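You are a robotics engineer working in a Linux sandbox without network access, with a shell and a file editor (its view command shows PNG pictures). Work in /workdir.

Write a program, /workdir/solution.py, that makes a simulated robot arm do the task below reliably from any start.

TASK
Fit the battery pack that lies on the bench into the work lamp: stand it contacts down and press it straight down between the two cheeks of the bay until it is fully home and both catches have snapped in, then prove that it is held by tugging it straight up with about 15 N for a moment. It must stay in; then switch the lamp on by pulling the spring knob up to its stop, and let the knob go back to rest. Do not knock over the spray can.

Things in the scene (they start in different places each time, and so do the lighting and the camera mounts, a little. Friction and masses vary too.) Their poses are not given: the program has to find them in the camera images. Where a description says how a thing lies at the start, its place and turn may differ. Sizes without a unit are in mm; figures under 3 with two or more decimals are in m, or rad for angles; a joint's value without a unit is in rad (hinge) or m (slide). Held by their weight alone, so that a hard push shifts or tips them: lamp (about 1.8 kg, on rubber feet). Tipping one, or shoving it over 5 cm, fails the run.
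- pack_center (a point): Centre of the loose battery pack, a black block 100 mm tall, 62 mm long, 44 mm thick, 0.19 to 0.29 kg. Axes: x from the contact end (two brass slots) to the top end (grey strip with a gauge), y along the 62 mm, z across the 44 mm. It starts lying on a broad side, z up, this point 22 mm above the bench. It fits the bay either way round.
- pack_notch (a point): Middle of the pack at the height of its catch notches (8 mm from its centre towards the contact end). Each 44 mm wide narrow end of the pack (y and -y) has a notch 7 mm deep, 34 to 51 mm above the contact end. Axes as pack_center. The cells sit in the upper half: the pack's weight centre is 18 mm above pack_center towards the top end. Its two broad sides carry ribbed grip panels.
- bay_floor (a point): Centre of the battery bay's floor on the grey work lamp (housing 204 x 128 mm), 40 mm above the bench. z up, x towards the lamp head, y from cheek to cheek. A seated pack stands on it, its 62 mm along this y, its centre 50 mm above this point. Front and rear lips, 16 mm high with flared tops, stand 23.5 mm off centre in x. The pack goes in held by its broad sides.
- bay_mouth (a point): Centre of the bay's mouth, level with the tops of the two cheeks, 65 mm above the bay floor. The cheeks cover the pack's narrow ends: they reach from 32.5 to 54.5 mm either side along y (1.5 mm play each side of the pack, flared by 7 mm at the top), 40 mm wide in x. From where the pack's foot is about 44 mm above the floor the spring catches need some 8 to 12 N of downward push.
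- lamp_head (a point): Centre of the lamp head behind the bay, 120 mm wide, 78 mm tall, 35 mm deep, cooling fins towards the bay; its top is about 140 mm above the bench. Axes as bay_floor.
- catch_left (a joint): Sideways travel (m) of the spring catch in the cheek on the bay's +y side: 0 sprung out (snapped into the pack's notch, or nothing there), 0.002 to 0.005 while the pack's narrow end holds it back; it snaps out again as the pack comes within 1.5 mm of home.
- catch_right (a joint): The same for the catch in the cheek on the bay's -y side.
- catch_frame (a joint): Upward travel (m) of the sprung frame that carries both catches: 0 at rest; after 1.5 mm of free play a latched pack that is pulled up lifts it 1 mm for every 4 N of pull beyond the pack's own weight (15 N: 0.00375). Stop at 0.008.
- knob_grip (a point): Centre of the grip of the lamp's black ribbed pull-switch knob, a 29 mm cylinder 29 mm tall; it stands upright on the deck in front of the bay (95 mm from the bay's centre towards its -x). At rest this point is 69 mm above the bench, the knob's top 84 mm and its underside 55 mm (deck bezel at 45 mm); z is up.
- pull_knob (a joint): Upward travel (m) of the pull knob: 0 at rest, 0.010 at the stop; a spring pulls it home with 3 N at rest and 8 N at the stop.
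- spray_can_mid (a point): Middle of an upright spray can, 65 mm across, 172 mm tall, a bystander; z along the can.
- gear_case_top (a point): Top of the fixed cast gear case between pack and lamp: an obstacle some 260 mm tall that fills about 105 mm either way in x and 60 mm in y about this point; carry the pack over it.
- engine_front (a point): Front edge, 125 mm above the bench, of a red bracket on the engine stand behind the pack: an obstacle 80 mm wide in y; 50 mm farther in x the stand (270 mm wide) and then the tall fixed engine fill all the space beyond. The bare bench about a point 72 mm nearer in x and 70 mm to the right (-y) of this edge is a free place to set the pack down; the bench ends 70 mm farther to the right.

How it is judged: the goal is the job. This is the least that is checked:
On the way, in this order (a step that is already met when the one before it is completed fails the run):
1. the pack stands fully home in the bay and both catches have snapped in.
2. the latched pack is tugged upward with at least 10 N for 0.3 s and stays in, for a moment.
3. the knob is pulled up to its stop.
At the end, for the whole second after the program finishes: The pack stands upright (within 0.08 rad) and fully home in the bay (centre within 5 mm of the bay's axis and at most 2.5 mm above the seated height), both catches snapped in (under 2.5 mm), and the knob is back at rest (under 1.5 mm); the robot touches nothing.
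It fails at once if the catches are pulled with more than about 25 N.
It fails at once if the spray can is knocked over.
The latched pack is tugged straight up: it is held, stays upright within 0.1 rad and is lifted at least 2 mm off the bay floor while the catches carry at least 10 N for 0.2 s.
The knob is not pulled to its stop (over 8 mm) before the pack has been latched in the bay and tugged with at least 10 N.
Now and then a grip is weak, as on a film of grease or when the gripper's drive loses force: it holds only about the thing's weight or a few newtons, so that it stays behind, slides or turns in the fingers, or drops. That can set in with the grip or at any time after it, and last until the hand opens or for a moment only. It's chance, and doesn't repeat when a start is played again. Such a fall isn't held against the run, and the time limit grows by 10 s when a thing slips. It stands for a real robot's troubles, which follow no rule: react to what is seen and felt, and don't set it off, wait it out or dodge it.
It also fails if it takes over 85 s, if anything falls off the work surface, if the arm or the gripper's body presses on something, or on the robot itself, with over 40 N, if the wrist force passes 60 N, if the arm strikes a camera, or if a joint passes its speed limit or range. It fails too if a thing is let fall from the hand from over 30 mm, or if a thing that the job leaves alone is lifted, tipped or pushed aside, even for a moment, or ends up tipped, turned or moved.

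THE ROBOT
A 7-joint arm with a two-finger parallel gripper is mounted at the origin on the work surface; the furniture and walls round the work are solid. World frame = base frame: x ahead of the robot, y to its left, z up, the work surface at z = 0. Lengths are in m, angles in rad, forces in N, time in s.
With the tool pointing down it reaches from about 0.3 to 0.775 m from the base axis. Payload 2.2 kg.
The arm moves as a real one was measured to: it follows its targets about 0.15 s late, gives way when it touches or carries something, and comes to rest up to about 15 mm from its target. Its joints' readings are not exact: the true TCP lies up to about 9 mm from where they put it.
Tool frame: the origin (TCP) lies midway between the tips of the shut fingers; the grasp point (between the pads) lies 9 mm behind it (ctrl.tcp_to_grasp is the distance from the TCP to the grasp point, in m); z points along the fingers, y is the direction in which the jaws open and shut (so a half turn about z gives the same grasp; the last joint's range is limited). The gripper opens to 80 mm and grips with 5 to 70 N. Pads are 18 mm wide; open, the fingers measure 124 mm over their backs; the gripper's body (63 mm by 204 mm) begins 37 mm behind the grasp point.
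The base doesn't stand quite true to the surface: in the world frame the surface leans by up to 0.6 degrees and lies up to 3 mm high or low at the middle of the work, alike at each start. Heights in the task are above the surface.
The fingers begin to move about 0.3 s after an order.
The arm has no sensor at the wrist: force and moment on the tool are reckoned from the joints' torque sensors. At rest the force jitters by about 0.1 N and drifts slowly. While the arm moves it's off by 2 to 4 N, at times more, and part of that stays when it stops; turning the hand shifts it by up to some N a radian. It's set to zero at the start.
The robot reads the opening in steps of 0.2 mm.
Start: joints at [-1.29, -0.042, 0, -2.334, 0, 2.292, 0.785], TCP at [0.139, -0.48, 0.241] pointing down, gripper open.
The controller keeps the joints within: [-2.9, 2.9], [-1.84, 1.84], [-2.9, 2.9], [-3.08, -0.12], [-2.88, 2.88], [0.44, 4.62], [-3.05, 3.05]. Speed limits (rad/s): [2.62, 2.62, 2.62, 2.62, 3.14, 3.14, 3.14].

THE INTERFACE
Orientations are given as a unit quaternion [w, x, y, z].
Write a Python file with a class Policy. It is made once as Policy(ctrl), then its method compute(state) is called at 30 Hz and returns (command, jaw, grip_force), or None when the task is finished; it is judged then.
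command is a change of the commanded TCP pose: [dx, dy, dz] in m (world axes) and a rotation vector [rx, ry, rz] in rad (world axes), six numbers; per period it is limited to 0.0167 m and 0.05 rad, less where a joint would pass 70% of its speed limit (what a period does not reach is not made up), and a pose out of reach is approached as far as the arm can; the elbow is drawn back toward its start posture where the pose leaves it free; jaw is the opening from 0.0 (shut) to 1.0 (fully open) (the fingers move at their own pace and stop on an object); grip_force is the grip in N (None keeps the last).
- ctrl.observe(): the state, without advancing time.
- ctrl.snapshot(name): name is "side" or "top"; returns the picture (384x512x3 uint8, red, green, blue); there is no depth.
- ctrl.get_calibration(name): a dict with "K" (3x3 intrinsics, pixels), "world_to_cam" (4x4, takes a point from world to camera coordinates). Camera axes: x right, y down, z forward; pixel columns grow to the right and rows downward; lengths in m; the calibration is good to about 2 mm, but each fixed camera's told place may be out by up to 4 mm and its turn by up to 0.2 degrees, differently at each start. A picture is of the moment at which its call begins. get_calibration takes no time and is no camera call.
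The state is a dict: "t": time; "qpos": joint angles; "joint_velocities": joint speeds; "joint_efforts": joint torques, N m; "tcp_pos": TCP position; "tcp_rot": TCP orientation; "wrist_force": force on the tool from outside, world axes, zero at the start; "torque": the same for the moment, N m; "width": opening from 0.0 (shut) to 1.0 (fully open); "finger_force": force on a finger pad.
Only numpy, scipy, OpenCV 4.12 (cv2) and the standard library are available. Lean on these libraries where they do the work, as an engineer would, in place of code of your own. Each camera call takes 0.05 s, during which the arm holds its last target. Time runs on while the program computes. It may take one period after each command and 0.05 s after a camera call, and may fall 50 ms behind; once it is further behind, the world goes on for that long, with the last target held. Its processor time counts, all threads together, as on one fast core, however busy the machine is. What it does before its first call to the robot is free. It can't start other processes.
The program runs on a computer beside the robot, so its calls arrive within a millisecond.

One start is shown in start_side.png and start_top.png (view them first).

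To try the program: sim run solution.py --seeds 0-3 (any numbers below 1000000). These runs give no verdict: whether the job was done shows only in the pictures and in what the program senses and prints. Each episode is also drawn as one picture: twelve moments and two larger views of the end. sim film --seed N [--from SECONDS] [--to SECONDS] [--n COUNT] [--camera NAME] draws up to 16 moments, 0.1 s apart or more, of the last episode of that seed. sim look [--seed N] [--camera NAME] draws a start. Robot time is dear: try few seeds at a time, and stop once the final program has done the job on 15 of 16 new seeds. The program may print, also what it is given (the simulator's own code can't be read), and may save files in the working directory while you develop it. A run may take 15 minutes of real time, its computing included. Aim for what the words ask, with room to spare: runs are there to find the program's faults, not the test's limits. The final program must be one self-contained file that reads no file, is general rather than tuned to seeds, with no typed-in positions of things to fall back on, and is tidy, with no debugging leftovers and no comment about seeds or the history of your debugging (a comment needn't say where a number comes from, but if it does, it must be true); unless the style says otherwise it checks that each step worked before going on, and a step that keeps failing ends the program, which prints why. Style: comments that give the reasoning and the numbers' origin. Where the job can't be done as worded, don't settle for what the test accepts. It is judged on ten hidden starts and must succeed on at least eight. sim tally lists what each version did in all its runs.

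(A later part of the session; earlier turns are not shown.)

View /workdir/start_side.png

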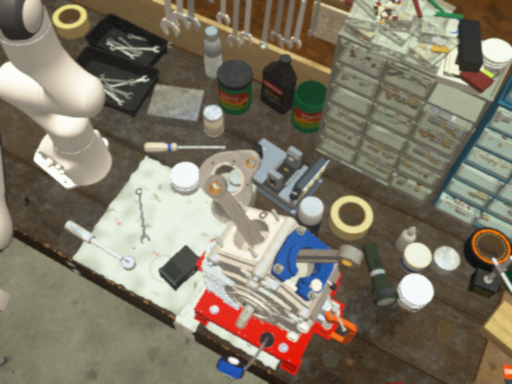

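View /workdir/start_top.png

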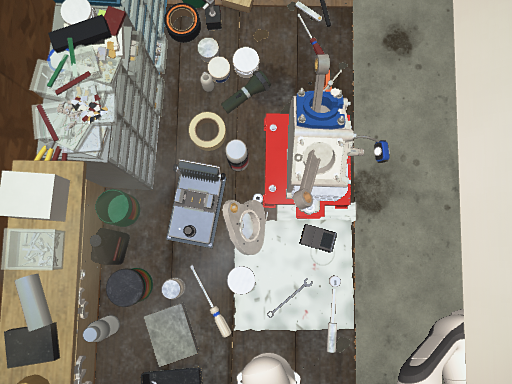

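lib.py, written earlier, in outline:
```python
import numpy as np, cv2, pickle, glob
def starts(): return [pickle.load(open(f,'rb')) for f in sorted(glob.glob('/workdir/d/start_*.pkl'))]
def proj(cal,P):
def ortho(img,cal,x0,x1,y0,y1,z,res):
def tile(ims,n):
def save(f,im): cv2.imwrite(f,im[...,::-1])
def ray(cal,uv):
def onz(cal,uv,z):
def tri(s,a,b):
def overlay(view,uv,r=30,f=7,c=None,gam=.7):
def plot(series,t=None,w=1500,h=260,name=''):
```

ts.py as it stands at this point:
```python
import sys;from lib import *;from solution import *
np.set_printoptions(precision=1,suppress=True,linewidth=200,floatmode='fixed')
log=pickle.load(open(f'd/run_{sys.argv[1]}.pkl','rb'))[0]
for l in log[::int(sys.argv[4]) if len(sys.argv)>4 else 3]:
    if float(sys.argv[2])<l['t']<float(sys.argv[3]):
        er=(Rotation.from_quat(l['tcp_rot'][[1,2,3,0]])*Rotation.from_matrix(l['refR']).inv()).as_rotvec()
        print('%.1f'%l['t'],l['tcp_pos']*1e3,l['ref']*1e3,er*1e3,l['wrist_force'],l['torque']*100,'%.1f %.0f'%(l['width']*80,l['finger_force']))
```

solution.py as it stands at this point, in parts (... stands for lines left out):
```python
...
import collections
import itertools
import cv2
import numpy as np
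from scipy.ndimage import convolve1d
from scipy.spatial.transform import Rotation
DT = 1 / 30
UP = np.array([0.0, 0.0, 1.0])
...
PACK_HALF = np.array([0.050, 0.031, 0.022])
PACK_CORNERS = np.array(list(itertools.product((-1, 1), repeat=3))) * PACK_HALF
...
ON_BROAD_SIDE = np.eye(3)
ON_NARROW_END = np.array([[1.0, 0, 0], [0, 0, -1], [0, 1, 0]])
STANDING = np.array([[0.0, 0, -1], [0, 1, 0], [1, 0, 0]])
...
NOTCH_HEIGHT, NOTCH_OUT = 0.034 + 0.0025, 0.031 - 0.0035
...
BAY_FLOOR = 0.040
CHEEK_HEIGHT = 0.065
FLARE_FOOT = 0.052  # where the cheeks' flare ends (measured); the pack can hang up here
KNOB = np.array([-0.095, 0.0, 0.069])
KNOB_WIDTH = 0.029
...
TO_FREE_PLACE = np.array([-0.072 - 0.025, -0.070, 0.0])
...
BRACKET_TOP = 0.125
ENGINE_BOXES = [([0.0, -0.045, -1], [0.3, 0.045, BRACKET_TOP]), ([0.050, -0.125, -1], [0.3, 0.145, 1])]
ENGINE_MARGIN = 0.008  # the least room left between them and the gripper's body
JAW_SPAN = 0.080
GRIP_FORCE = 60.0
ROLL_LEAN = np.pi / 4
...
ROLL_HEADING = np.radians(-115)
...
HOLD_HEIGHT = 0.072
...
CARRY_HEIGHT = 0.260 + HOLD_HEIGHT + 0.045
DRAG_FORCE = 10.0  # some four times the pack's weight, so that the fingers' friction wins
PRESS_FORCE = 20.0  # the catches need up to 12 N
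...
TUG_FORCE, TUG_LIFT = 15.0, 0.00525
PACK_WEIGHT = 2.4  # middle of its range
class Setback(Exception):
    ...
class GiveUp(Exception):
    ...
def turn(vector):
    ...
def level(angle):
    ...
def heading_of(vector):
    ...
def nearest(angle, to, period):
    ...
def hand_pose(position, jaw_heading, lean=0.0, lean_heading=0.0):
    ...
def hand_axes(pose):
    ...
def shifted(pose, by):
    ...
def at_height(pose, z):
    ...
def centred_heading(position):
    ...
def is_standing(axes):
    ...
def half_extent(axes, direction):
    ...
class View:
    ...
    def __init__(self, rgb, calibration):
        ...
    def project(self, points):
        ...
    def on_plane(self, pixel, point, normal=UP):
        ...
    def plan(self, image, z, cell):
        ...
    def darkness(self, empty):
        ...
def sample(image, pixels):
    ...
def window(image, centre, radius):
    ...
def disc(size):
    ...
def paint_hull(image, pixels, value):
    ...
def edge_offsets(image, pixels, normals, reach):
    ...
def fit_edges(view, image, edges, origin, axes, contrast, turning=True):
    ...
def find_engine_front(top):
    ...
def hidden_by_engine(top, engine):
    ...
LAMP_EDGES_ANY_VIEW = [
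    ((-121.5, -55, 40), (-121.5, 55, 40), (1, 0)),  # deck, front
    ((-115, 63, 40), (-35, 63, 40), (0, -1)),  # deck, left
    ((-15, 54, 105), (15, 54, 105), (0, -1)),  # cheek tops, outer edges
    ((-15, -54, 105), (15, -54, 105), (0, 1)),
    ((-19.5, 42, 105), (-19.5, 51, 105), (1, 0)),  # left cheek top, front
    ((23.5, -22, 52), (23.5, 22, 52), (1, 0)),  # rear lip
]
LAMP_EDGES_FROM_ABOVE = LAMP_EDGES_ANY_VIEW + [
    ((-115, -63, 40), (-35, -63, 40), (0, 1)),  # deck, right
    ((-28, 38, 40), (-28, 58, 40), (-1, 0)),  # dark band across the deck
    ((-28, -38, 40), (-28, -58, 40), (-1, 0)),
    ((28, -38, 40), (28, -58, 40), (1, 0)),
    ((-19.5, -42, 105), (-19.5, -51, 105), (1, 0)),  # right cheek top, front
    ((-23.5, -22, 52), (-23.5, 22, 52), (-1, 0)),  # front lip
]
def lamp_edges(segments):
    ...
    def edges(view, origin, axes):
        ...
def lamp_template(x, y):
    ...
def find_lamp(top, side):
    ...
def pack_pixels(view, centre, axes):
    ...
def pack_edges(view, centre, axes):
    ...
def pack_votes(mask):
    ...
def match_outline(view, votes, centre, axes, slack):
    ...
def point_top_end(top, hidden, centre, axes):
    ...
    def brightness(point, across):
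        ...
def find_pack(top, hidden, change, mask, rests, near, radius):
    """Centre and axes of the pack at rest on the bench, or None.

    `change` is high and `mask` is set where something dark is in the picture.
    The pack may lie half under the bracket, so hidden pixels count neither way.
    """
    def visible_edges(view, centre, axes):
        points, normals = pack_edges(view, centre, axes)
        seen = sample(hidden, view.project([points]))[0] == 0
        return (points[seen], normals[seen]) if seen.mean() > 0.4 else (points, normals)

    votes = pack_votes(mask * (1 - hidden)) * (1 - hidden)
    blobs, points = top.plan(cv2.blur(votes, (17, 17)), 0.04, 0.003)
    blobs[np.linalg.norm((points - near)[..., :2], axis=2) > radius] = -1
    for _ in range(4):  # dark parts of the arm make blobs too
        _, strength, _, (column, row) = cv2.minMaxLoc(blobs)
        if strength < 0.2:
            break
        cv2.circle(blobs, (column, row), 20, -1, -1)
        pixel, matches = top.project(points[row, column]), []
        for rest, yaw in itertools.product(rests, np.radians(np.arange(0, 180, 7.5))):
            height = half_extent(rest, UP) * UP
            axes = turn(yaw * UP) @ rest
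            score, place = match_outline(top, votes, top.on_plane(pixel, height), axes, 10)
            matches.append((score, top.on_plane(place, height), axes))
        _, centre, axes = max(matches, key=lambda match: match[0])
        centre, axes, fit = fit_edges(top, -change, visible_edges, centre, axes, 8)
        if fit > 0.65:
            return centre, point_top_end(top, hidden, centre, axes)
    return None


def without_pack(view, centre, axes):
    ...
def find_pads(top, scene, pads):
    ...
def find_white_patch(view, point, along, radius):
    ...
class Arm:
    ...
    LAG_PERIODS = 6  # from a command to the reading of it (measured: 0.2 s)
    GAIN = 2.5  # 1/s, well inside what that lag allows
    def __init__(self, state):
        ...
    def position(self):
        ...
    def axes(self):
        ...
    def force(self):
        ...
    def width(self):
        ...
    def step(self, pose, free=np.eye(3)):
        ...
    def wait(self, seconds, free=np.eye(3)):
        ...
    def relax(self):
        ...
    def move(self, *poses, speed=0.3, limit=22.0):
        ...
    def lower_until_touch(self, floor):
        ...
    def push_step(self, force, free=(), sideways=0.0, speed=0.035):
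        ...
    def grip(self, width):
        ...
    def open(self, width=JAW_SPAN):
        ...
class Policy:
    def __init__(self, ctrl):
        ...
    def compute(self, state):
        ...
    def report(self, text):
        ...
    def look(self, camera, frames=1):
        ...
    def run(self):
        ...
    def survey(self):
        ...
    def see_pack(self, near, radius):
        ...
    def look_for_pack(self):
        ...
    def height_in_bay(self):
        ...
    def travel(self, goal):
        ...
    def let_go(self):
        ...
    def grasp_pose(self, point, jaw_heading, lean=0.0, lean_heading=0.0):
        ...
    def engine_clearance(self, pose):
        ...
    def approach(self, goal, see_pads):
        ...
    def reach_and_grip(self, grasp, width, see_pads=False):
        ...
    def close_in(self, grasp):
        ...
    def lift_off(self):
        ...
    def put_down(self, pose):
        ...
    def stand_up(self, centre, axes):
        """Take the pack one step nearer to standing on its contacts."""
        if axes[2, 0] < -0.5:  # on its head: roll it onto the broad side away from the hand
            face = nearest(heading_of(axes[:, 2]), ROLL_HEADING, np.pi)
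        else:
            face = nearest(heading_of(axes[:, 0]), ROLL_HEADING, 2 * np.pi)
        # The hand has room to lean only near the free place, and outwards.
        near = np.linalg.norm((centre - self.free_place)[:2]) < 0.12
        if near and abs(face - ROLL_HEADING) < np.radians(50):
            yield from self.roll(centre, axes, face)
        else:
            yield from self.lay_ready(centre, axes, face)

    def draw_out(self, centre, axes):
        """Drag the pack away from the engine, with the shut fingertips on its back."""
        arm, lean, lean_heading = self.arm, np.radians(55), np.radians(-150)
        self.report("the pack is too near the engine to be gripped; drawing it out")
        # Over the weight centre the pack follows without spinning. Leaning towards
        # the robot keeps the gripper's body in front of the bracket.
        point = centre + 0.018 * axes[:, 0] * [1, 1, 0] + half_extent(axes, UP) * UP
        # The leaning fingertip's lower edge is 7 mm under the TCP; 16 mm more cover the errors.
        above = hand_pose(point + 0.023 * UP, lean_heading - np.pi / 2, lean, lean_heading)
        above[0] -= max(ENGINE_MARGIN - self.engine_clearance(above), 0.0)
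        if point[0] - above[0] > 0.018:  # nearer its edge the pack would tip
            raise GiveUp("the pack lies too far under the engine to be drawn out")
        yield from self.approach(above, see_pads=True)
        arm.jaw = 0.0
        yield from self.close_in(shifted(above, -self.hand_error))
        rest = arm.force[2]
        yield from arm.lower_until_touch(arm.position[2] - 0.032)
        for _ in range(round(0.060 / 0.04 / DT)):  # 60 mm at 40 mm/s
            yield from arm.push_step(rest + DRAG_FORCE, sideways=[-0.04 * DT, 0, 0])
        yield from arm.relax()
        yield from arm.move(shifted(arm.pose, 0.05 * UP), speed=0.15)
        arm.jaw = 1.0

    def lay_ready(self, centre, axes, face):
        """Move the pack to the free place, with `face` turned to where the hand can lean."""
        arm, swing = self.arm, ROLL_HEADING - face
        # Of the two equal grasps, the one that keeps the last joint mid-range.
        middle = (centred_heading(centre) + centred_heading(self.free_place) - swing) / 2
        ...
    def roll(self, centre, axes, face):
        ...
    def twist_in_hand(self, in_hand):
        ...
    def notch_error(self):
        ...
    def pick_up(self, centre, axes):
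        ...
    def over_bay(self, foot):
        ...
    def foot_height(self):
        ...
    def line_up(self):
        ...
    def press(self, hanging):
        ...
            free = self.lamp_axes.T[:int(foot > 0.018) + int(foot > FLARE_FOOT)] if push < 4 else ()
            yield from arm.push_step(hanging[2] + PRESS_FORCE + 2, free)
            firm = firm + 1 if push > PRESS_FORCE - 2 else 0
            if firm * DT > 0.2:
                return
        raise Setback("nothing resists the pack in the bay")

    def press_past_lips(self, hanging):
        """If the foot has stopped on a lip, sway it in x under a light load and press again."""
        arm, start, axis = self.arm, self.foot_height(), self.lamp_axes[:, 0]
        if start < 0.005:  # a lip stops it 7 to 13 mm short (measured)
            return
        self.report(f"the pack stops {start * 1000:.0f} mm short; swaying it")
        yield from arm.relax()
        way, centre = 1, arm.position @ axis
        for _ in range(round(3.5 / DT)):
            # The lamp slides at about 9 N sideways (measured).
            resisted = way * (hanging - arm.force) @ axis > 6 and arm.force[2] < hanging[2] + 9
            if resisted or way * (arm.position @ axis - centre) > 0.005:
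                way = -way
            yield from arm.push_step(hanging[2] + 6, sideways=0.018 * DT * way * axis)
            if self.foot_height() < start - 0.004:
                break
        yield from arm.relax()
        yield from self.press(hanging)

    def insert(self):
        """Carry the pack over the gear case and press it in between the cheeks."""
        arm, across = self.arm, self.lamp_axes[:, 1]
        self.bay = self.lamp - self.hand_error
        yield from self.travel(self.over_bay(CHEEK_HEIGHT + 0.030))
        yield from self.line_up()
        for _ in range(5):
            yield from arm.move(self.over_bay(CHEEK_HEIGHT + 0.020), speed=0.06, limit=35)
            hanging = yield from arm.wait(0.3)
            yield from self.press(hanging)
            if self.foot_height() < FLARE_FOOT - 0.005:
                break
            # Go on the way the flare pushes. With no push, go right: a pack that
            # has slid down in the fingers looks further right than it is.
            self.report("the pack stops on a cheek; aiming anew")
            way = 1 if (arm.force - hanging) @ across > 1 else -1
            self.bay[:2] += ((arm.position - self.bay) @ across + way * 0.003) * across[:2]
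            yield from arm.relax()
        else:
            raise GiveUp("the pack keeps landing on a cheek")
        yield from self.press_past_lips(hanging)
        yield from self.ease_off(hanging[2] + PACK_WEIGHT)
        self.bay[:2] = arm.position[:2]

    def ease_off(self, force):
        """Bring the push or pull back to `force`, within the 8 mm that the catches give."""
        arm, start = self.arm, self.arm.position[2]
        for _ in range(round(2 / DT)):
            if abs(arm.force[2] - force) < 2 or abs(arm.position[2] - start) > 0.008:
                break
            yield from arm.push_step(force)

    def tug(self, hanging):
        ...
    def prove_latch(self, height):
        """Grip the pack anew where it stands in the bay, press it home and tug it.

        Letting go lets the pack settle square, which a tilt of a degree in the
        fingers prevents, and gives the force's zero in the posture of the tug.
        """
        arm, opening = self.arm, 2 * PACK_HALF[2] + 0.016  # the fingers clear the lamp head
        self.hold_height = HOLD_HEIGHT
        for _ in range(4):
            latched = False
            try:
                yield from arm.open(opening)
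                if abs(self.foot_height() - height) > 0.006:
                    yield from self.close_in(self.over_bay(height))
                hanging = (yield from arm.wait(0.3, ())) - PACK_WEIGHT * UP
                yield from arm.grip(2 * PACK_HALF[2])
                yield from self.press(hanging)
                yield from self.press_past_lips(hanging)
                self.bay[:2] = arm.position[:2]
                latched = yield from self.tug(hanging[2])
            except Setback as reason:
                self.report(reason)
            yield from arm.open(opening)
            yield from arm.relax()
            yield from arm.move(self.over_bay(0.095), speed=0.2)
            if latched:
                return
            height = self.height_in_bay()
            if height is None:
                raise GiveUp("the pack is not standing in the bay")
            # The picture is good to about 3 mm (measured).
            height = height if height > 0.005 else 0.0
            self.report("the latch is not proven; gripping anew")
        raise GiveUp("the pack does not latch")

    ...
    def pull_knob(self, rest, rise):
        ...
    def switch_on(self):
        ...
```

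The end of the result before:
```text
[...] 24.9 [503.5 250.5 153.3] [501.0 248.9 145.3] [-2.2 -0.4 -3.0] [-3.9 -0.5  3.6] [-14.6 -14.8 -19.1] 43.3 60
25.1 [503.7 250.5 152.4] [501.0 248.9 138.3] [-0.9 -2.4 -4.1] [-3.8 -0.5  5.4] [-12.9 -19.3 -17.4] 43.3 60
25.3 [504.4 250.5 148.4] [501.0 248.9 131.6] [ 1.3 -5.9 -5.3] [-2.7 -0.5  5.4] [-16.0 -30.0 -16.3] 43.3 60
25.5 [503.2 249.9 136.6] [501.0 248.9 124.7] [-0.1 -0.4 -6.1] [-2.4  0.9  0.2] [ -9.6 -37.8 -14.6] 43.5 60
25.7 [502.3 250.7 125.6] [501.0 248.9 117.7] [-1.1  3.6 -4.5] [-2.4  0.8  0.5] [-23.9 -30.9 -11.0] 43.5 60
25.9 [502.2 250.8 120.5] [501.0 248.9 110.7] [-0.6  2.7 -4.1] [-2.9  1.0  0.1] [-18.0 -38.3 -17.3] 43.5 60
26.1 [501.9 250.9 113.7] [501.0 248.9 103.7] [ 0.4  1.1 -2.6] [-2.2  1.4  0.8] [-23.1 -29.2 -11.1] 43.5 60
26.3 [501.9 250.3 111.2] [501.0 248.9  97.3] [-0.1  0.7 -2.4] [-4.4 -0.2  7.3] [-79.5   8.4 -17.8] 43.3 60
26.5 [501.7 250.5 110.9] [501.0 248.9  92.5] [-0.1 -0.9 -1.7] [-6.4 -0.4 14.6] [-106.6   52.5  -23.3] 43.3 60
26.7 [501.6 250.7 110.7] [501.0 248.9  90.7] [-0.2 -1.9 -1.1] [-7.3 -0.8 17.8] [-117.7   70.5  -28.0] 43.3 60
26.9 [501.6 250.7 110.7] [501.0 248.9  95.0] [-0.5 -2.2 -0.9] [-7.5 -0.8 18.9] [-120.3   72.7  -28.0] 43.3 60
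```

```bash
cd /workdir; cat > e11.py <<'EOF'
exec(open('ed.py').read())
rep('''    def press_past_lips(self, hanging):
        """If the foot has stopped on a lip, sway it in x under a light load and press again."""
        arm, start, axis = self.arm, self.foot_height(), self.lamp_axes[:, 0]
        if start < 0.005:  # a lip stops it 7 to 13 mm short (measured)
            return
        self.report(f"the pack stops {start * 1000:.0f} mm short; swaying it")
''','''    def press_past_lips(self, hanging, in_doubt=False):
        """If the foot has stopped on a lip, sway it in x under a light load and press again."""
        arm, start, axis = self.arm, self.foot_height(), self.lamp_axes[:, 0]
        if start < 0.005 and not in_doubt:  # a lip stops it 7 to 13 mm short (measured)
            return
        self.report("the pack may be standing on a lip; swaying it")
''')
rep('''`force`, within the 8 mm that the catches give."""''','''`force`, within 12 mm in case the fingers slide."""''')
rep("abs(arm.position[2] - start) > 0.008:","abs(arm.position[2] - start) > 0.012:")
rep('''        for _ in range(4):
            latched = False
''','''        for attempt in range(4):
            tugged = latched = False
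''')
rep('''                yield from self.press_past_lips(hanging)
                self.bay[:2] = arm.position[:2]
                latched = yield from self.tug(hanging[2])
''','''                # A pack that has slid up in the fingers seems home while it is on a lip.
                yield from self.press_past_lips(hanging, in_doubt=attempt > 0)
                self.bay[:2] = arm.position[:2]
                tugged, latched = True, (yield from self.tug(hanging[2]))
''')
rep('''            yield from arm.relax()
            yield from arm.move(self.over_bay(0.095), speed=0.2)
''','''            yield from arm.relax()
            if not latched:
                self.report("the latch is not proven")
                # On a lip the pack would topple if the open fingers left it.
                if tugged and attempt < 2:
                    height = 0.0
                    continue
            yield from arm.move(self.over_bay(0.095), speed=0.2)
''')
rep('''            self.report("the latch is not proven; gripping anew")
''','')
rep("[:2]) < 0.12\n","[:2]) < 0.15\n")
open('solution.py','w').write(s)
EOF
python3 e11.py; cat > v5.py <<'EOF'
from lib import *;from solution import *
import sys,os
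np.set_printoptions(precision=1,suppress=True,linewidth=200)
for f in sorted(glob.glob('d/run_*'),key=os.path.getmtime):
    log,pics,notes=pickle.load(open(f,'rb'));V=lambda o:View(o['rgb'],o['cal'])
    A,L,LS=find_lamp(V(pics[0]),V(pics[1]))
    q=[l for l in log if l['held']==.044 and l['tcp_pos'][1]>.15 and l['tcp_pos'][2]<.19]
    if not q: continue
    aim=q[0]['ref'];lip=[l for l in q if l['tcp_pos'][2]<.127][0];tug=[l for l in q if l['t']>q[-1]['t']-1][0]
    kn=[l for l in log if l['held']==.029]
    print(f[6:13],'lip',((lip['tcp_pos']-aim)@A*1e3)[:2],'tug',((tug['tcp_pos']-aim)@A*1e3)[:2],'yaw',round(np.degrees(heading_of(A[:,0]))))
EOF
python3 v5.py
```

```text
396_463 lip [-1.4  2. ] tug [0.4 5.9] yaw -19
389_477 lip [0.1 0.6] tug [ 5.2 -1.2] yaw -8
387_542 lip [  0.  -12.1] tug [ 2.  -9.2] yaw -14
401_536 lip [1.6 2.1] tug [2.7 3.9] yaw -8
438_521 lip [1.2 1.3] tug [3.4 3.8] yaw -3
411_530 lip [0.9 2.2] tug [2.3 5.4] yaw -19
423_523 lip [0.9 2.4] tug [2.4 4.5] yaw -14
439_466 lip [1.1 2.2] tug [1.1 4.5] yaw -18
396_482 lip [1.2 2.3] tug [1.5 4.5] yaw -15
414_521 lip [0.8 2.3] tug [0.8 4.6] yaw -17
410_470 lip [1.3 2.3] tug [2.8 3.9] yaw -15
400_505 lip [0.1 1.5] tug [1.2 3.8] yaw -18
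414_495 lip [1.3 1.8] tug [2.6 2.9] yaw 0
429_475 lip [0.6 1.6] tug [-0.3  5.2] yaw -17
450_464 lip [2.1 2. ] tug [5.1 2.1] yaw -5
```

```bash
cd /workdir; cat solution.py dbg_tail.py > dbg.py; cat dbg.py > flt.py; cat >> flt.py <<'EOF'
_Q=Policy
class Policy(_Q):
    n=0;tugs=0;weak=False
    def line_up(s):
        yield from super().line_up()
        if s.id=='450_464': s.bay[:2]+=-.005*s.lamp_axes[:2,0]
        if s.id=='429_475': s.bay[:2]+=.003*s.lamp_axes[:2,0]
    def press_past_lips(s,h,in_doubt=False):
        s.n+=1
        if s.n==1 and s.id in('450_464','429_475'):
            print('  FAULT masked',round(s.foot_height()*1e3));return
        yield from super().press_past_lips(h,in_doubt)
    def prove_latch(s,h):
        if s.id in('450_464','429_475'): yield from s.arm.open(.06);yield from s.close_in(s.over_bay(0))
        yield from super().prove_latch(h)
    def tug(s,h):
        s.tugs+=1;s.weak=s.tugs==1 and s.id=='414_495'
        r=yield from super().tug(h);s.weak=False;return r
    def fault(s,st,r): return (r[0],.046/.08,5) if s.weak else r
EOF
sim run dbg.py --seeds 204,315 2>&1 | grep -v -E "notch|drawn"; sim run flt.py --seeds 323,334,302 2>&1 | grep -v -E "notch|drawn| see"; python3 audit.py x; sim film --seed 204 --from 2 --to 13 --n 12 --camera top
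```

```text
seed 204: ran (13.92 s, 0.28 s of it while the program computed)
  peaks (forces smoothed over 0.04 s; joint_speed as a share of its limit): {'wrist_N': 44.37, 'joint_speed': 0.66}
  printed:
    id 469_532 pack [ 470. -111.   22.] -103 lamp [532.5 244.7   0. ] -9
      0.0 s  the pack is too near the engine to be gripped; drawing it out
      4.1 s  the hand ran into something
      6.1 see None
      7.6 see (array([ 469.8, -111.4,   22. ]), [[-0.23, 0.97, 0.0], [-0.97, -0.23, 0.0], [-0.0, -0.0, 1.0]])
      7.6 s  the pack is too near the engine to be gripped; drawing it out
     11.0 s  the hand ran into something
    Stopped at 12.5 s: the hand ran into something.
seed 315: ran (58.19 s, 0.36 s of it while the program computed)
  peaks (forces smoothed over 0.04 s; joint_speed as a share of its limit): {'wrist_N': 19.83, 'joint_speed': 0.71}
  printed:
    id 438_490 pack [ 439. -114.   22.] -104 lamp [490.1 228.1   0. ] -5
      0.0 s  the pack is too near the engine to be gripped; drawing it out
      touch at 1.8
      7.8 see (array([ 401.5, -121.1,   22. ]), [[-0.35, 0.94, 0.0], [-0.94, -0.35, 0.0], [-0.0, -0.0, 1.0]])
      9.5 see (array([ 401.5, -121.1,   22. ]), [[-0.35, 0.94, 0.0], [-0.94, -0.35, 0.0], [-0.0, -0.0, 1.0]])
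      twist 10 hand_error [-5.7 -0.9  0. ]
      touch at -3.9
      21.5 see (array([ 372.4, -161.9,   50. ]), [[0.0, -0.91, -0.42], [0.0, 0.42, -0.91], [1.0, 0.0, 0.0]])
      35.6 pressed foot 8.2 vs aim [1.4 2.5]
     35.6 s  the pack may be standing on a lip; swaying it
      39.3 pressed foot 0.4 vs aim [-1.7  2.1]
      42.4 pressed foot 0.1 vs aim [0.2 2.1]
     45.0 s  tug: 15.8 N, lift 5.3 mm
     54.0 s  knob: 9.7 N, lift 11.5 mm
     56.8 s  done
2 run
seed 323: ran (61.19 s, 0.39 s of it while the program computed)
  peaks (forces smoothed over 0.04 s; joint_speed as a share of its limit): {'wrist_N': 20.71, 'joint_speed': 0.71}
  printed:
    id 450_464 pack [ 451. -101.   22.] -102 lamp [464.4 231.2   0. ] -5
      0.0 s  the pack is too near the engine to be gripped; drawing it out
      touch at 2.2
      twist 0 hand_error [-0.4  0.2  0. ]
      touch at -4.0
      34.8 pressed foot 38.2 vs aim [1.5 1.8]
      FAULT masked 38
      38.6 pressed foot -6.4 vs aim [ 1.5 -1. ]
     39.9 s  tug: 1.0 N, lift 7.6 mm
     41.2 s  the latch is not proven
      43.1 pressed foot 1.1 vs aim [ 2.1 -0.4]
     43.1 s  the pack may be standing on a lip; swaying it
      45.8 pressed foot -4.4 vs aim [ 2.5 -0.5]
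     48.4 s  tug: 17.3 N, lift 5.3 mm
     57.1 s  knob: 9.8 N, lift 10.7 mm
     59.7 s  done
seed 334: ran (65.02 s, 0.38 s of it while the program computed)
  peaks (forces smoothed over 0.04 s; joint_speed as a share of its limit): {'wrist_N': 21.02, 'joint_speed': 0.71}
  printed:
    id 429_475 pack [ 430. -132.   22.] -94 lamp [475.3 245.6   0. ] -17
      0.0 s  the pack is too near the engine to be gripped; drawing it out
      touch at 2.0
      twist 5 hand_error [1.9 0.8 0. ]
      touch at -2.2
      35.2 pressed foot 8.1 vs aim [-2.3  2.6]
      FAULT masked 8
      39.3 pressed foot -1.1 vs aim [-1.9 -1.8]
     40.7 s  tug: 2.0 N, lift 8.0 mm
     42.1 s  the latch is not proven
      44.7 pressed foot -0.8 vs aim [0.7 1.7]
     44.7 s  the pack may be standing on a lip; swaying it
      49.1 pressed foot -0.9 vs aim [0.1 4.4]
     51.8 s  tug: 18.0 N, lift 5.2 mm
     60.9 s  knob: 10.9 N, lift 10.7 mm
     63.6 s  done
seed 302: ran (53.94 s, 0.16 s of it while the program computed)
  peaks (forces smoothed over 0.04 s; joint_speed as a share of its limit): {'wrist_N': 19.25, 'joint_speed': 0.71}
  printed:
    id 414_495 pack [ 415. -168.   22.] -115 lamp [496.  250.4   0. ] 0
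      twist 5 hand_error [1.4 1.3 0. ]
      touch at -2.3
      26.7 pressed foot 0.2 vs aim [0.6 1.8]
      30.0 pressed foot -0.2 vs aim [0.3 1.3]
     31.0 s  tug: -1.8 N, lift 8.1 mm
     31.5 s  the latch is not proven
      34.2 pressed foot -3.0 vs aim [-0.3  0.8]
     34.2 s  the pack may be standing on a lip; swaying it
      38.6 pressed foot -2.9 vs aim [0.4 1.7]
     41.1 s  tug: 16.0 N, lift 5.2 mm
     49.8 s  knob: 10.1 N, lift 10.8 mm
     52.5 s  done
3 run
412_520 can [ 138.2 -116.9] 60 canmoved 0.0 lamp [0.1 0.1] h None qmargin 0.28 spikes [(11.1, 15), (12.3, 6)]
400_505 can [155.9 -60.7] 29 canmoved 0.0 lamp [1.  0.9] h 2.1 qmargin 0.32 spikes [(11.3, 16), (22.2, 6), (41.0, 13), (44.7, 15)]
430_472 can [151.  -97.2] 49 canmoved 0.0 lamp [0.  0.1] h None qmargin 0.32 spikes [(11.0, 15), (56.1, 8), (70.7, 16)]
469_532 can [  56.8 -125.6] 62 canmoved 0.0 lamp [-0.  0.] h None qmargin 0.39 spikes [(4.1, 14), (11.0, 19), (11.4, 15), (12.1, 7), (12.5, 40)]
438_490 can [ 184.9 -114. ] 84 canmoved 0.0 lamp [0.2 0.2] h -0.7 qmargin 0.32 spikes [(5.3, 10), (7.0, 12), (20.1, 19), (55.3, 12)]
414_495 can [ 165.1 -151.3] 103 canmoved 0.0 lamp [0.7 0.5] h 2.4 qmargin 0.33 spikes [(11.0, 17), (47.8, 12), (51.0, 14)]
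429_475 can [134.2 -76.4] 23 canmoved 0.0 lamp [-0.1  0. ] h 2.6 qmargin 0.33 spikes [(5.1, 11), (6.9, 12), (19.7, 15), (36.5, 6), (58.8, 7), (62.0, 14)]
450_464 can [159.6 -83.5] 45 canmoved 0.0 lamp [-0.9 -1.1] h 3.8 qmargin 0.33 spikes [(5.3, 10), (7.0, 10), (55.1, 9), (58.2, 15)]
picture: /workdir/pics/part_2_204.png
```

View /workdir/pics/part_2_204.png

```bash
cd /workdir; python3 ts.py 469_532 2 13 5; python3 - <<'EOF'
import os;from lib import *;from solution import *
np.set_printoptions(precision=2,suppress=True,linewidth=200)
for f in sorted(glob.glob('d/run_*'),key=os.path.getmtime):
    log,pics,notes=pickle.load(open(f,'rb'))
    q=[l for l in log if l['held']==.044 and l['tcp_pos'][1]>.15 and l['tcp_pos'][2]<.19]
    if not q: continue
    k=[l for l in q[:100] if l['tcp_pos'][2]>.135]
    print(f[6:13],q[0]['qpos'],'catch force',round(max(l['wrist_force'][2] for l in k)-q[0]['wrist_force'][2],1))
EOF
sim film --seed 204 --from 3.6 --to 12.6 --n 4 --camera side
```

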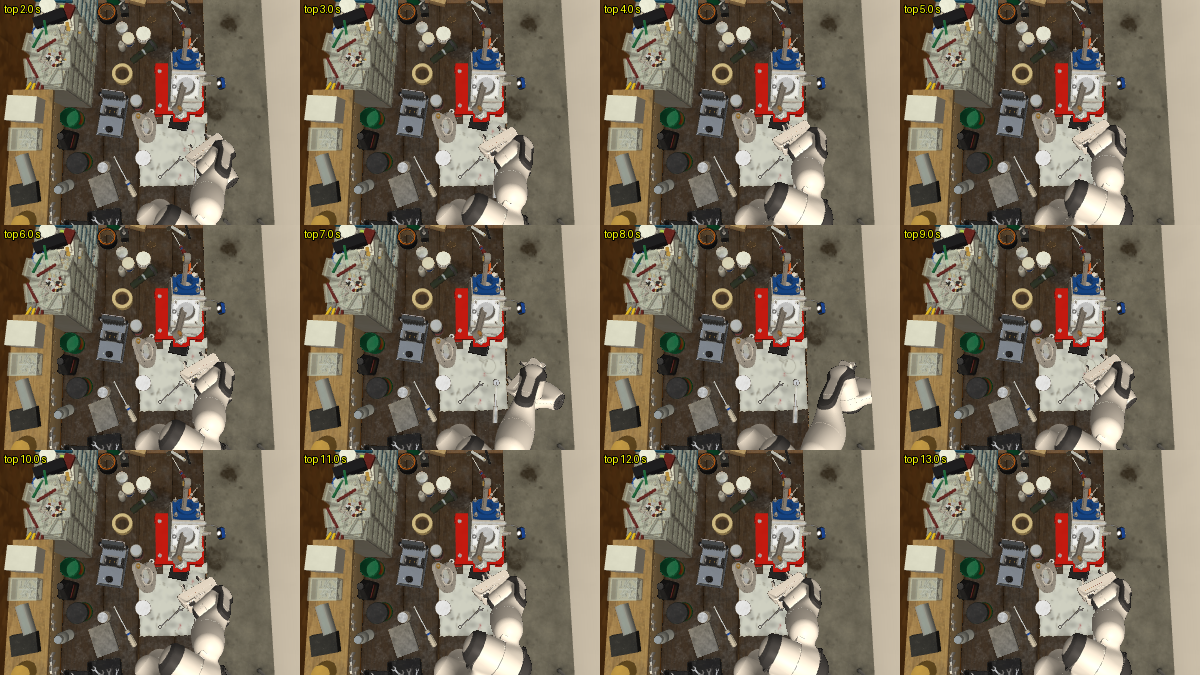

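```text
2.1 [ 393.6 -174.5  113.6] [ 415.8 -157.9  107.3] [-99.0  55.6  37.3] [ 1.3  2.7 -0.5] [-31.8  87.7   7.7] 79.9 0
2.3 [ 411.3 -163.8  103.3] [ 416.0 -157.6  107.2] [-19.5  37.5  -4.3] [2.5 1.6 0.9] [-17.3  57.7 -19.4] 79.9 0
2.4 [ 417.3 -164.6  101.7] [ 416.0 -157.6  107.2] [  7.0  23.7 -19.7] [ 1.5 -0.5  1.1] [-40.2  71.4 -29.3] 79.9 0
2.6 [ 419.1 -163.4  103.4] [ 416.0 -157.6  107.2] [ 17.5  13.5 -21.0] [1.2 0.0 1.0] [-43.8  78.7 -19.6] 79.9 0
2.8 [ 419.9 -162.1  104.2] [ 416.8 -157.1  106.5] [ 22.4   8.5 -18.5] [ 1.5 -0.1  1.2] [-44.4  76.8 -25.7] 79.9 0
3.0 [ 420.4 -161.2  104.4] [ 421.7 -154.2  102.8] [ 23.5   7.5 -16.5] [ 1.1 -0.7  1.2] [-49.0  79.4 -29.3] 79.0 0
3.2 [ 422.9 -156.2  104.5] [ 428.7 -149.9   97.4] [ 22.8   3.5 -10.8] [ 1.4 -1.3  0.4] [-70.3  86.5 -44.1] 64.3 0
3.3 [ 427.4 -148.5  104.8] [ 435.7 -145.7   92.0] [18.3 -7.2 -3.0] [ 1.6 -0.1  1.1] [-48.1  79.6 -29.9] 47.9 0
3.5 [ 430.6 -141.4  101.4] [ 442.7 -141.4   86.5] [ 16.0 -15.0   2.1] [ 1.0 -1.0  1.6] [-47.2  74.9 -35.6] 31.3 0
3.7 [ 437.1 -137.9   95.2] [ 449.8 -137.2   81.1] [ 14.8 -20.2   3.0] [ 1.4 -2.2  0.8] [-73.6  80.6 -58.1] 14.7 0
3.8 [ 446.4 -136.3   86.3] [ 456.8 -132.9   75.7] [ 10.0 -15.9   2.0] [ 2.1 -1.7  0.7] [-69.6  77.4 -57.6] 1.2 0
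4.0 [ 455.4 -133.3   77.3] [ 463.7 -128.8   70.4] [ 5.9 -8.5  2.0] [ 2.3 -1.0 -0.0] [-74.9  84.3 -54.2] 0.5 0
4.2 [ 460.2 -130.9   70.3] [ 459.9 -131.3   72.7] [0.1 0.1 0.6] [-1.8 -1.1  0.9] [-60.8 110.9  -8.0] 0.5 1
4.3 [ 461.5 -131.4   68.5] [ 459.9 -131.3   72.7] [-1.2  1.7 -0.8] [-0.1  0.3  1.6] [-28.6  87.3   7.5] 0.5 0
4.5 [ 461.1 -133.2   68.4] [ 459.9 -131.3   72.7] [-2.4  2.1 -3.9] [-1.1  0.7  0.8] [-34.4 109.5  23.8] 3.9 0
4.7 [ 461.0 -132.8   68.1] [ 459.9 -131.3   72.7] [-3.3  3.1 -2.6] [-0.8  0.9  0.8] [-30.6 105.1  19.1] 19.3 0
4.8 [ 460.9 -133.1   67.9] [ 459.9 -131.3   72.7] [-4.4  3.7 -2.5] [-0.1  0.6  1.5] [-26.4  87.9   9.9] 35.9 0
5.0 [ 461.1 -133.8   68.0] [ 459.9 -131.3   72.7] [-5.7  3.7 -3.0] [-0.1  0.2  1.6] [-32.4  87.0   4.6] 52.6 0
5.2 [ 461.0 -134.0   67.8] [ 459.9 -131.3   72.7] [-6.5  4.2 -2.9] [-0.0  0.2  1.7] [-30.2  86.2   3.3] 68.9 0
5.3 [ 460.8 -134.2   67.6] [ 459.6 -131.5   73.0] [-7.3  4.8 -3.1] [-0.4  0.1  1.7] [-30.1  88.3   6.0] 79.5 0
5.5 [ 460.7 -134.4   67.5] [ 448.5 -137.9   81.9] [-7.7  5.1 -3.2] [-0.2  0.3  1.8] [-27.0  85.5   8.2] 79.9 0
5.7 [ 457.0 -141.0   68.8] [ 421.6 -153.4  103.7] [-18.2   6.6  -4.2] [ 1.4  0.9 -0.2] [-45.9  98.6  -2.0] 79.9 0
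5.8 [ 436.1 -159.9   84.4] [ 410.5 -159.8  112.6] [-33.8   5.9   0.0] [ 0.4  0.2 -1.0] [-67.6 116.2   0.3] 79.9 0
6.0 [ 415.7 -168.0  109.1] [ 410.2 -160.0  112.9] [-24.7 -10.6  -6.9] [ 0.8 -0.5  1.7] [-39.6  74.3 -26.5] 79.9 0
6.2 [ 406.8 -157.6  120.1] [ 410.2 -160.0  112.9] [ -8.1 -11.5  -0.7] [0.7 0.3 0.4] [-57.6  95.4 -14.8] 79.9 0
6.4 [ 405.9 -156.1  119.6] [ 405.2 -167.8  116.9] [ 23.7 -26.3 -20.0] [1.5 0.2 0.5] [-52.6  84.2 -24.8] 79.9 0
6.5 [ 402.6 -158.3  119.1] [ 385.9 -198.0  132.7] [117.2 -83.5 -83.4] [ 1.9  2.8 -0.5] [-38.5  84.2  -9.6] 79.9 0
6.7 [ 390.0 -188.8  127.3] [ 361.7 -235.9  152.5] [ 164.2 -115.0 -135.7] [2.5 1.8 0.1] [-32.8  58.0 -25.8] 79.9 0
6.9 [ 368.7 -234.1  150.6] [ 337.4 -273.9  172.3] [ 145.1 -123.3 -172.3] [-0.0 -1.4 -1.7] [-108.6   93.0   -7.2] 79.9 0
7.0 [ 343.8 -272.2  174.0] [ 314.6 -309.5  190.9] [  78.6 -119.4 -187.5] [ 0.7 -1.4  1.4] [-62.8  41.7 -19.1] 79.9 0
7.2 [ 320.5 -301.4  192.8] [ 304.0 -326.0  199.5] [  13.3  -75.2 -111.9] [0.4 1.0 1.4] [-20.3  29.5  -7.7] 79.9 0
7.4 [ 304.7 -318.5  202.2] [ 303.4 -327.0  200.0] [-14.9 -20.5 -29.9] [-0.1 -2.5  2.0] [-77.8  25.6  -1.8] 79.9 0
7.5 [ 301.6 -320.8  199.3] [ 303.4 -327.0  200.0] [-11.8   4.3  -2.4] [ 0.5 -1.6  1.0] [-74.2  15.7  -1.2] 79.9 0
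8.0 [ 303.9 -325.0  196.3] [ 303.6 -326.7  199.8] [-1.2 15.6  6.7] [ 0.8 -2.2  1.0] [-83.7  10.6  -2.6] 79.9 0
8.2 [ 303.8 -325.3  196.5] [ 311.4 -315.0  193.5] [-17.5  45.1  51.3] [ 1.0 -2.3  1.1] [-84.7   2.5  -9.7] 79.9 0
8.3 [ 308.0 -319.4  195.0] [ 333.4 -282.1  175.8] [-52.0 110.1 154.7] [ 0.8 -3.0  2.5] [-80.5  10.7 -13.8] 79.9 0
8.5 [ 329.3 -285.5  181.0] [ 358.4 -244.6  155.6] [-51.8 123.6 195.4] [-0.1 -2.8  2.6] [-73.0  38.0  -1.8] 79.9 0
8.7 [ 356.4 -242.9  158.4] [ 383.4 -207.2  135.4] [-82.2 110.7 191.2] [ 0.1 -0.2  0.2] [-68.7  62.0   3.6] 79.9 0
8.8 [ 378.2 -206.0  139.0] [ 406.9 -172.0  116.5] [-115.2   94.6  154.7] [ 0.3 -0.7  2.2] [-40.6  56.4 -13.3] 79.9 0
9.0 [ 397.6 -175.7  121.6] [ 417.8 -155.7  107.7] [-86.2  55.4  70.1] [ 1.2 -0.5  1.3] [-43.5  61.3 -34.7] 79.9 0
9.2 [ 407.9 -161.0  105.8] [ 418.4 -154.7  107.2] [-41.3  36.6  -1.2] [ 0.8  1.4 -0.8] [-44.9  96.0  -2.7] 79.9 0
9.3 [ 414.8 -162.2  104.6] [ 418.4 -154.7  107.2] [-23.4  23.7 -24.3] [ 1.7 -0.1  0.7] [-44.4  77.7 -26.3] 79.9 0
9.5 [ 418.9 -161.1  107.6] [ 418.4 -154.7  107.2] [-14.3   9.0 -22.0] [ 2.5 -0.6  0.2] [-63.0  75.2 -54.6] 79.9 0
9.7 [ 420.4 -158.6  108.6] [ 418.9 -154.5  106.8] [ -4.5   0.6 -17.3] [ 2.9 -0.7  1.3] [-47.0  57.9 -62.2] 79.9 0
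9.9 [ 420.6 -157.2  108.1] [ 422.8 -152.2  103.7] [  0.9  -1.1 -15.4] [ 2.7 -1.4  1.8] [-47.2  55.9 -67.4] 79.9 0
10.1 [ 420.5 -154.6  106.0] [ 429.5 -148.3   98.2] [ 6.8 -1.9 -9.9] [ 1.4 -1.9  0.7] [-71.5  83.5 -54.3] 67.7 0
10.2 [ 425.2 -149.0  102.0] [ 436.5 -144.4   92.7] [ 9.9 -4.3 -0.7] [ 1.0 -1.6  1.7] [-51.0  73.2 -44.2] 51.1 0
10.4 [ 434.1 -142.7   97.0] [ 443.4 -140.4   87.1] [ 14.4 -10.9   6.2] [ 1.2 -0.5  2.0] [-36.1  68.6 -28.9] 34.7 0
10.6 [ 442.5 -138.7   90.8] [ 450.3 -136.4   81.5] [ 18.1 -17.3   7.8] [ 1.1 -0.4  1.5] [-42.3  76.3 -26.6] 18.1 0
10.7 [ 449.8 -135.8   84.2] [ 457.3 -132.4   75.9] [ 18.3 -19.7   5.9] [ 2.2 -0.1  3.1] [ -8.7  38.6 -40.4] 2.4 0
10.9 [ 456.8 -132.8   77.7] [ 464.0 -128.6   70.5] [ 11.9 -13.6   3.2] [ 3.0 -1.5  1.9] [-42.4  49.8 -73.3] 0.5 0
11.1 [ 459.7 -131.4   74.3] [ 459.5 -131.3   75.3] [ 2.7 -9.2  1.8] [-10.8  -1.4  13.9] [47.9 -1.1 49.0] 0.5 6
11.2 [ 459.3 -131.6   74.4] [ 459.5 -131.3   75.3] [ 0.7 -8.1  1.6] [-5.2 -0.4  8.2] [12.5 35.9 25.4] 0.5 4
11.4 [ 458.2 -129.6   73.7] [ 459.5 -131.3   75.3] [ 0.6 -4.6  4.7] [-12.4   2.9  14.1] [ 95.6  14.9 137.7] 6.6 7
11.6 [ 454.1 -123.2   73.7] [ 459.5 -131.3   75.3] [ 1.9  0.8 14.0] [-16.0   7.5  14.1] [141.7  52.6 244.5] 22.5 8
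11.7 [ 449.8 -116.6   73.8] [ 459.5 -131.3   75.3] [ 3.3  6.4 23.6] [-19.4  12.5  14.6] [177.5  76.2 334.9] 38.9 11
11.9 [ 445.3 -110.0   73.9] [ 459.5 -131.3   75.3] [ 4.3 11.6 33.5] [-22.4  17.9  17.3] [260.5  62.1 422.9] 55.5 13
12.1 [ 440.7 -103.6   73.9] [ 459.5 -131.3   75.3] [ 2.4 14.4 43.6] [-27.5  21.7  20.2] [322.2  69.0 526.2] 71.9 15
12.2 [ 439.0 -100.1   73.8] [ 458.5 -131.9   76.0] [ 1.2 11.2 35.6] [-27.2  22.8  17.7] [305.3 100.9 532.9] 79.5 15
12.4 [ 439.2 -100.4   73.9] [ 443.2 -140.8   88.5] [ 0.9 10.1 32.5] [-28.3  27.5  14.7] [345.5 176.6 625.2] 79.5 15
396_463 [ 0.41  0.18  0.12 -2.21 -0.04  2.38  0.1 ] catch force 13.2
picture: /workdir/pics/part_3_204.png
Traceback (most recent call last):
  File "<stdin>", line 8, in <module>
ValueError: max() iterable argument is empty
```

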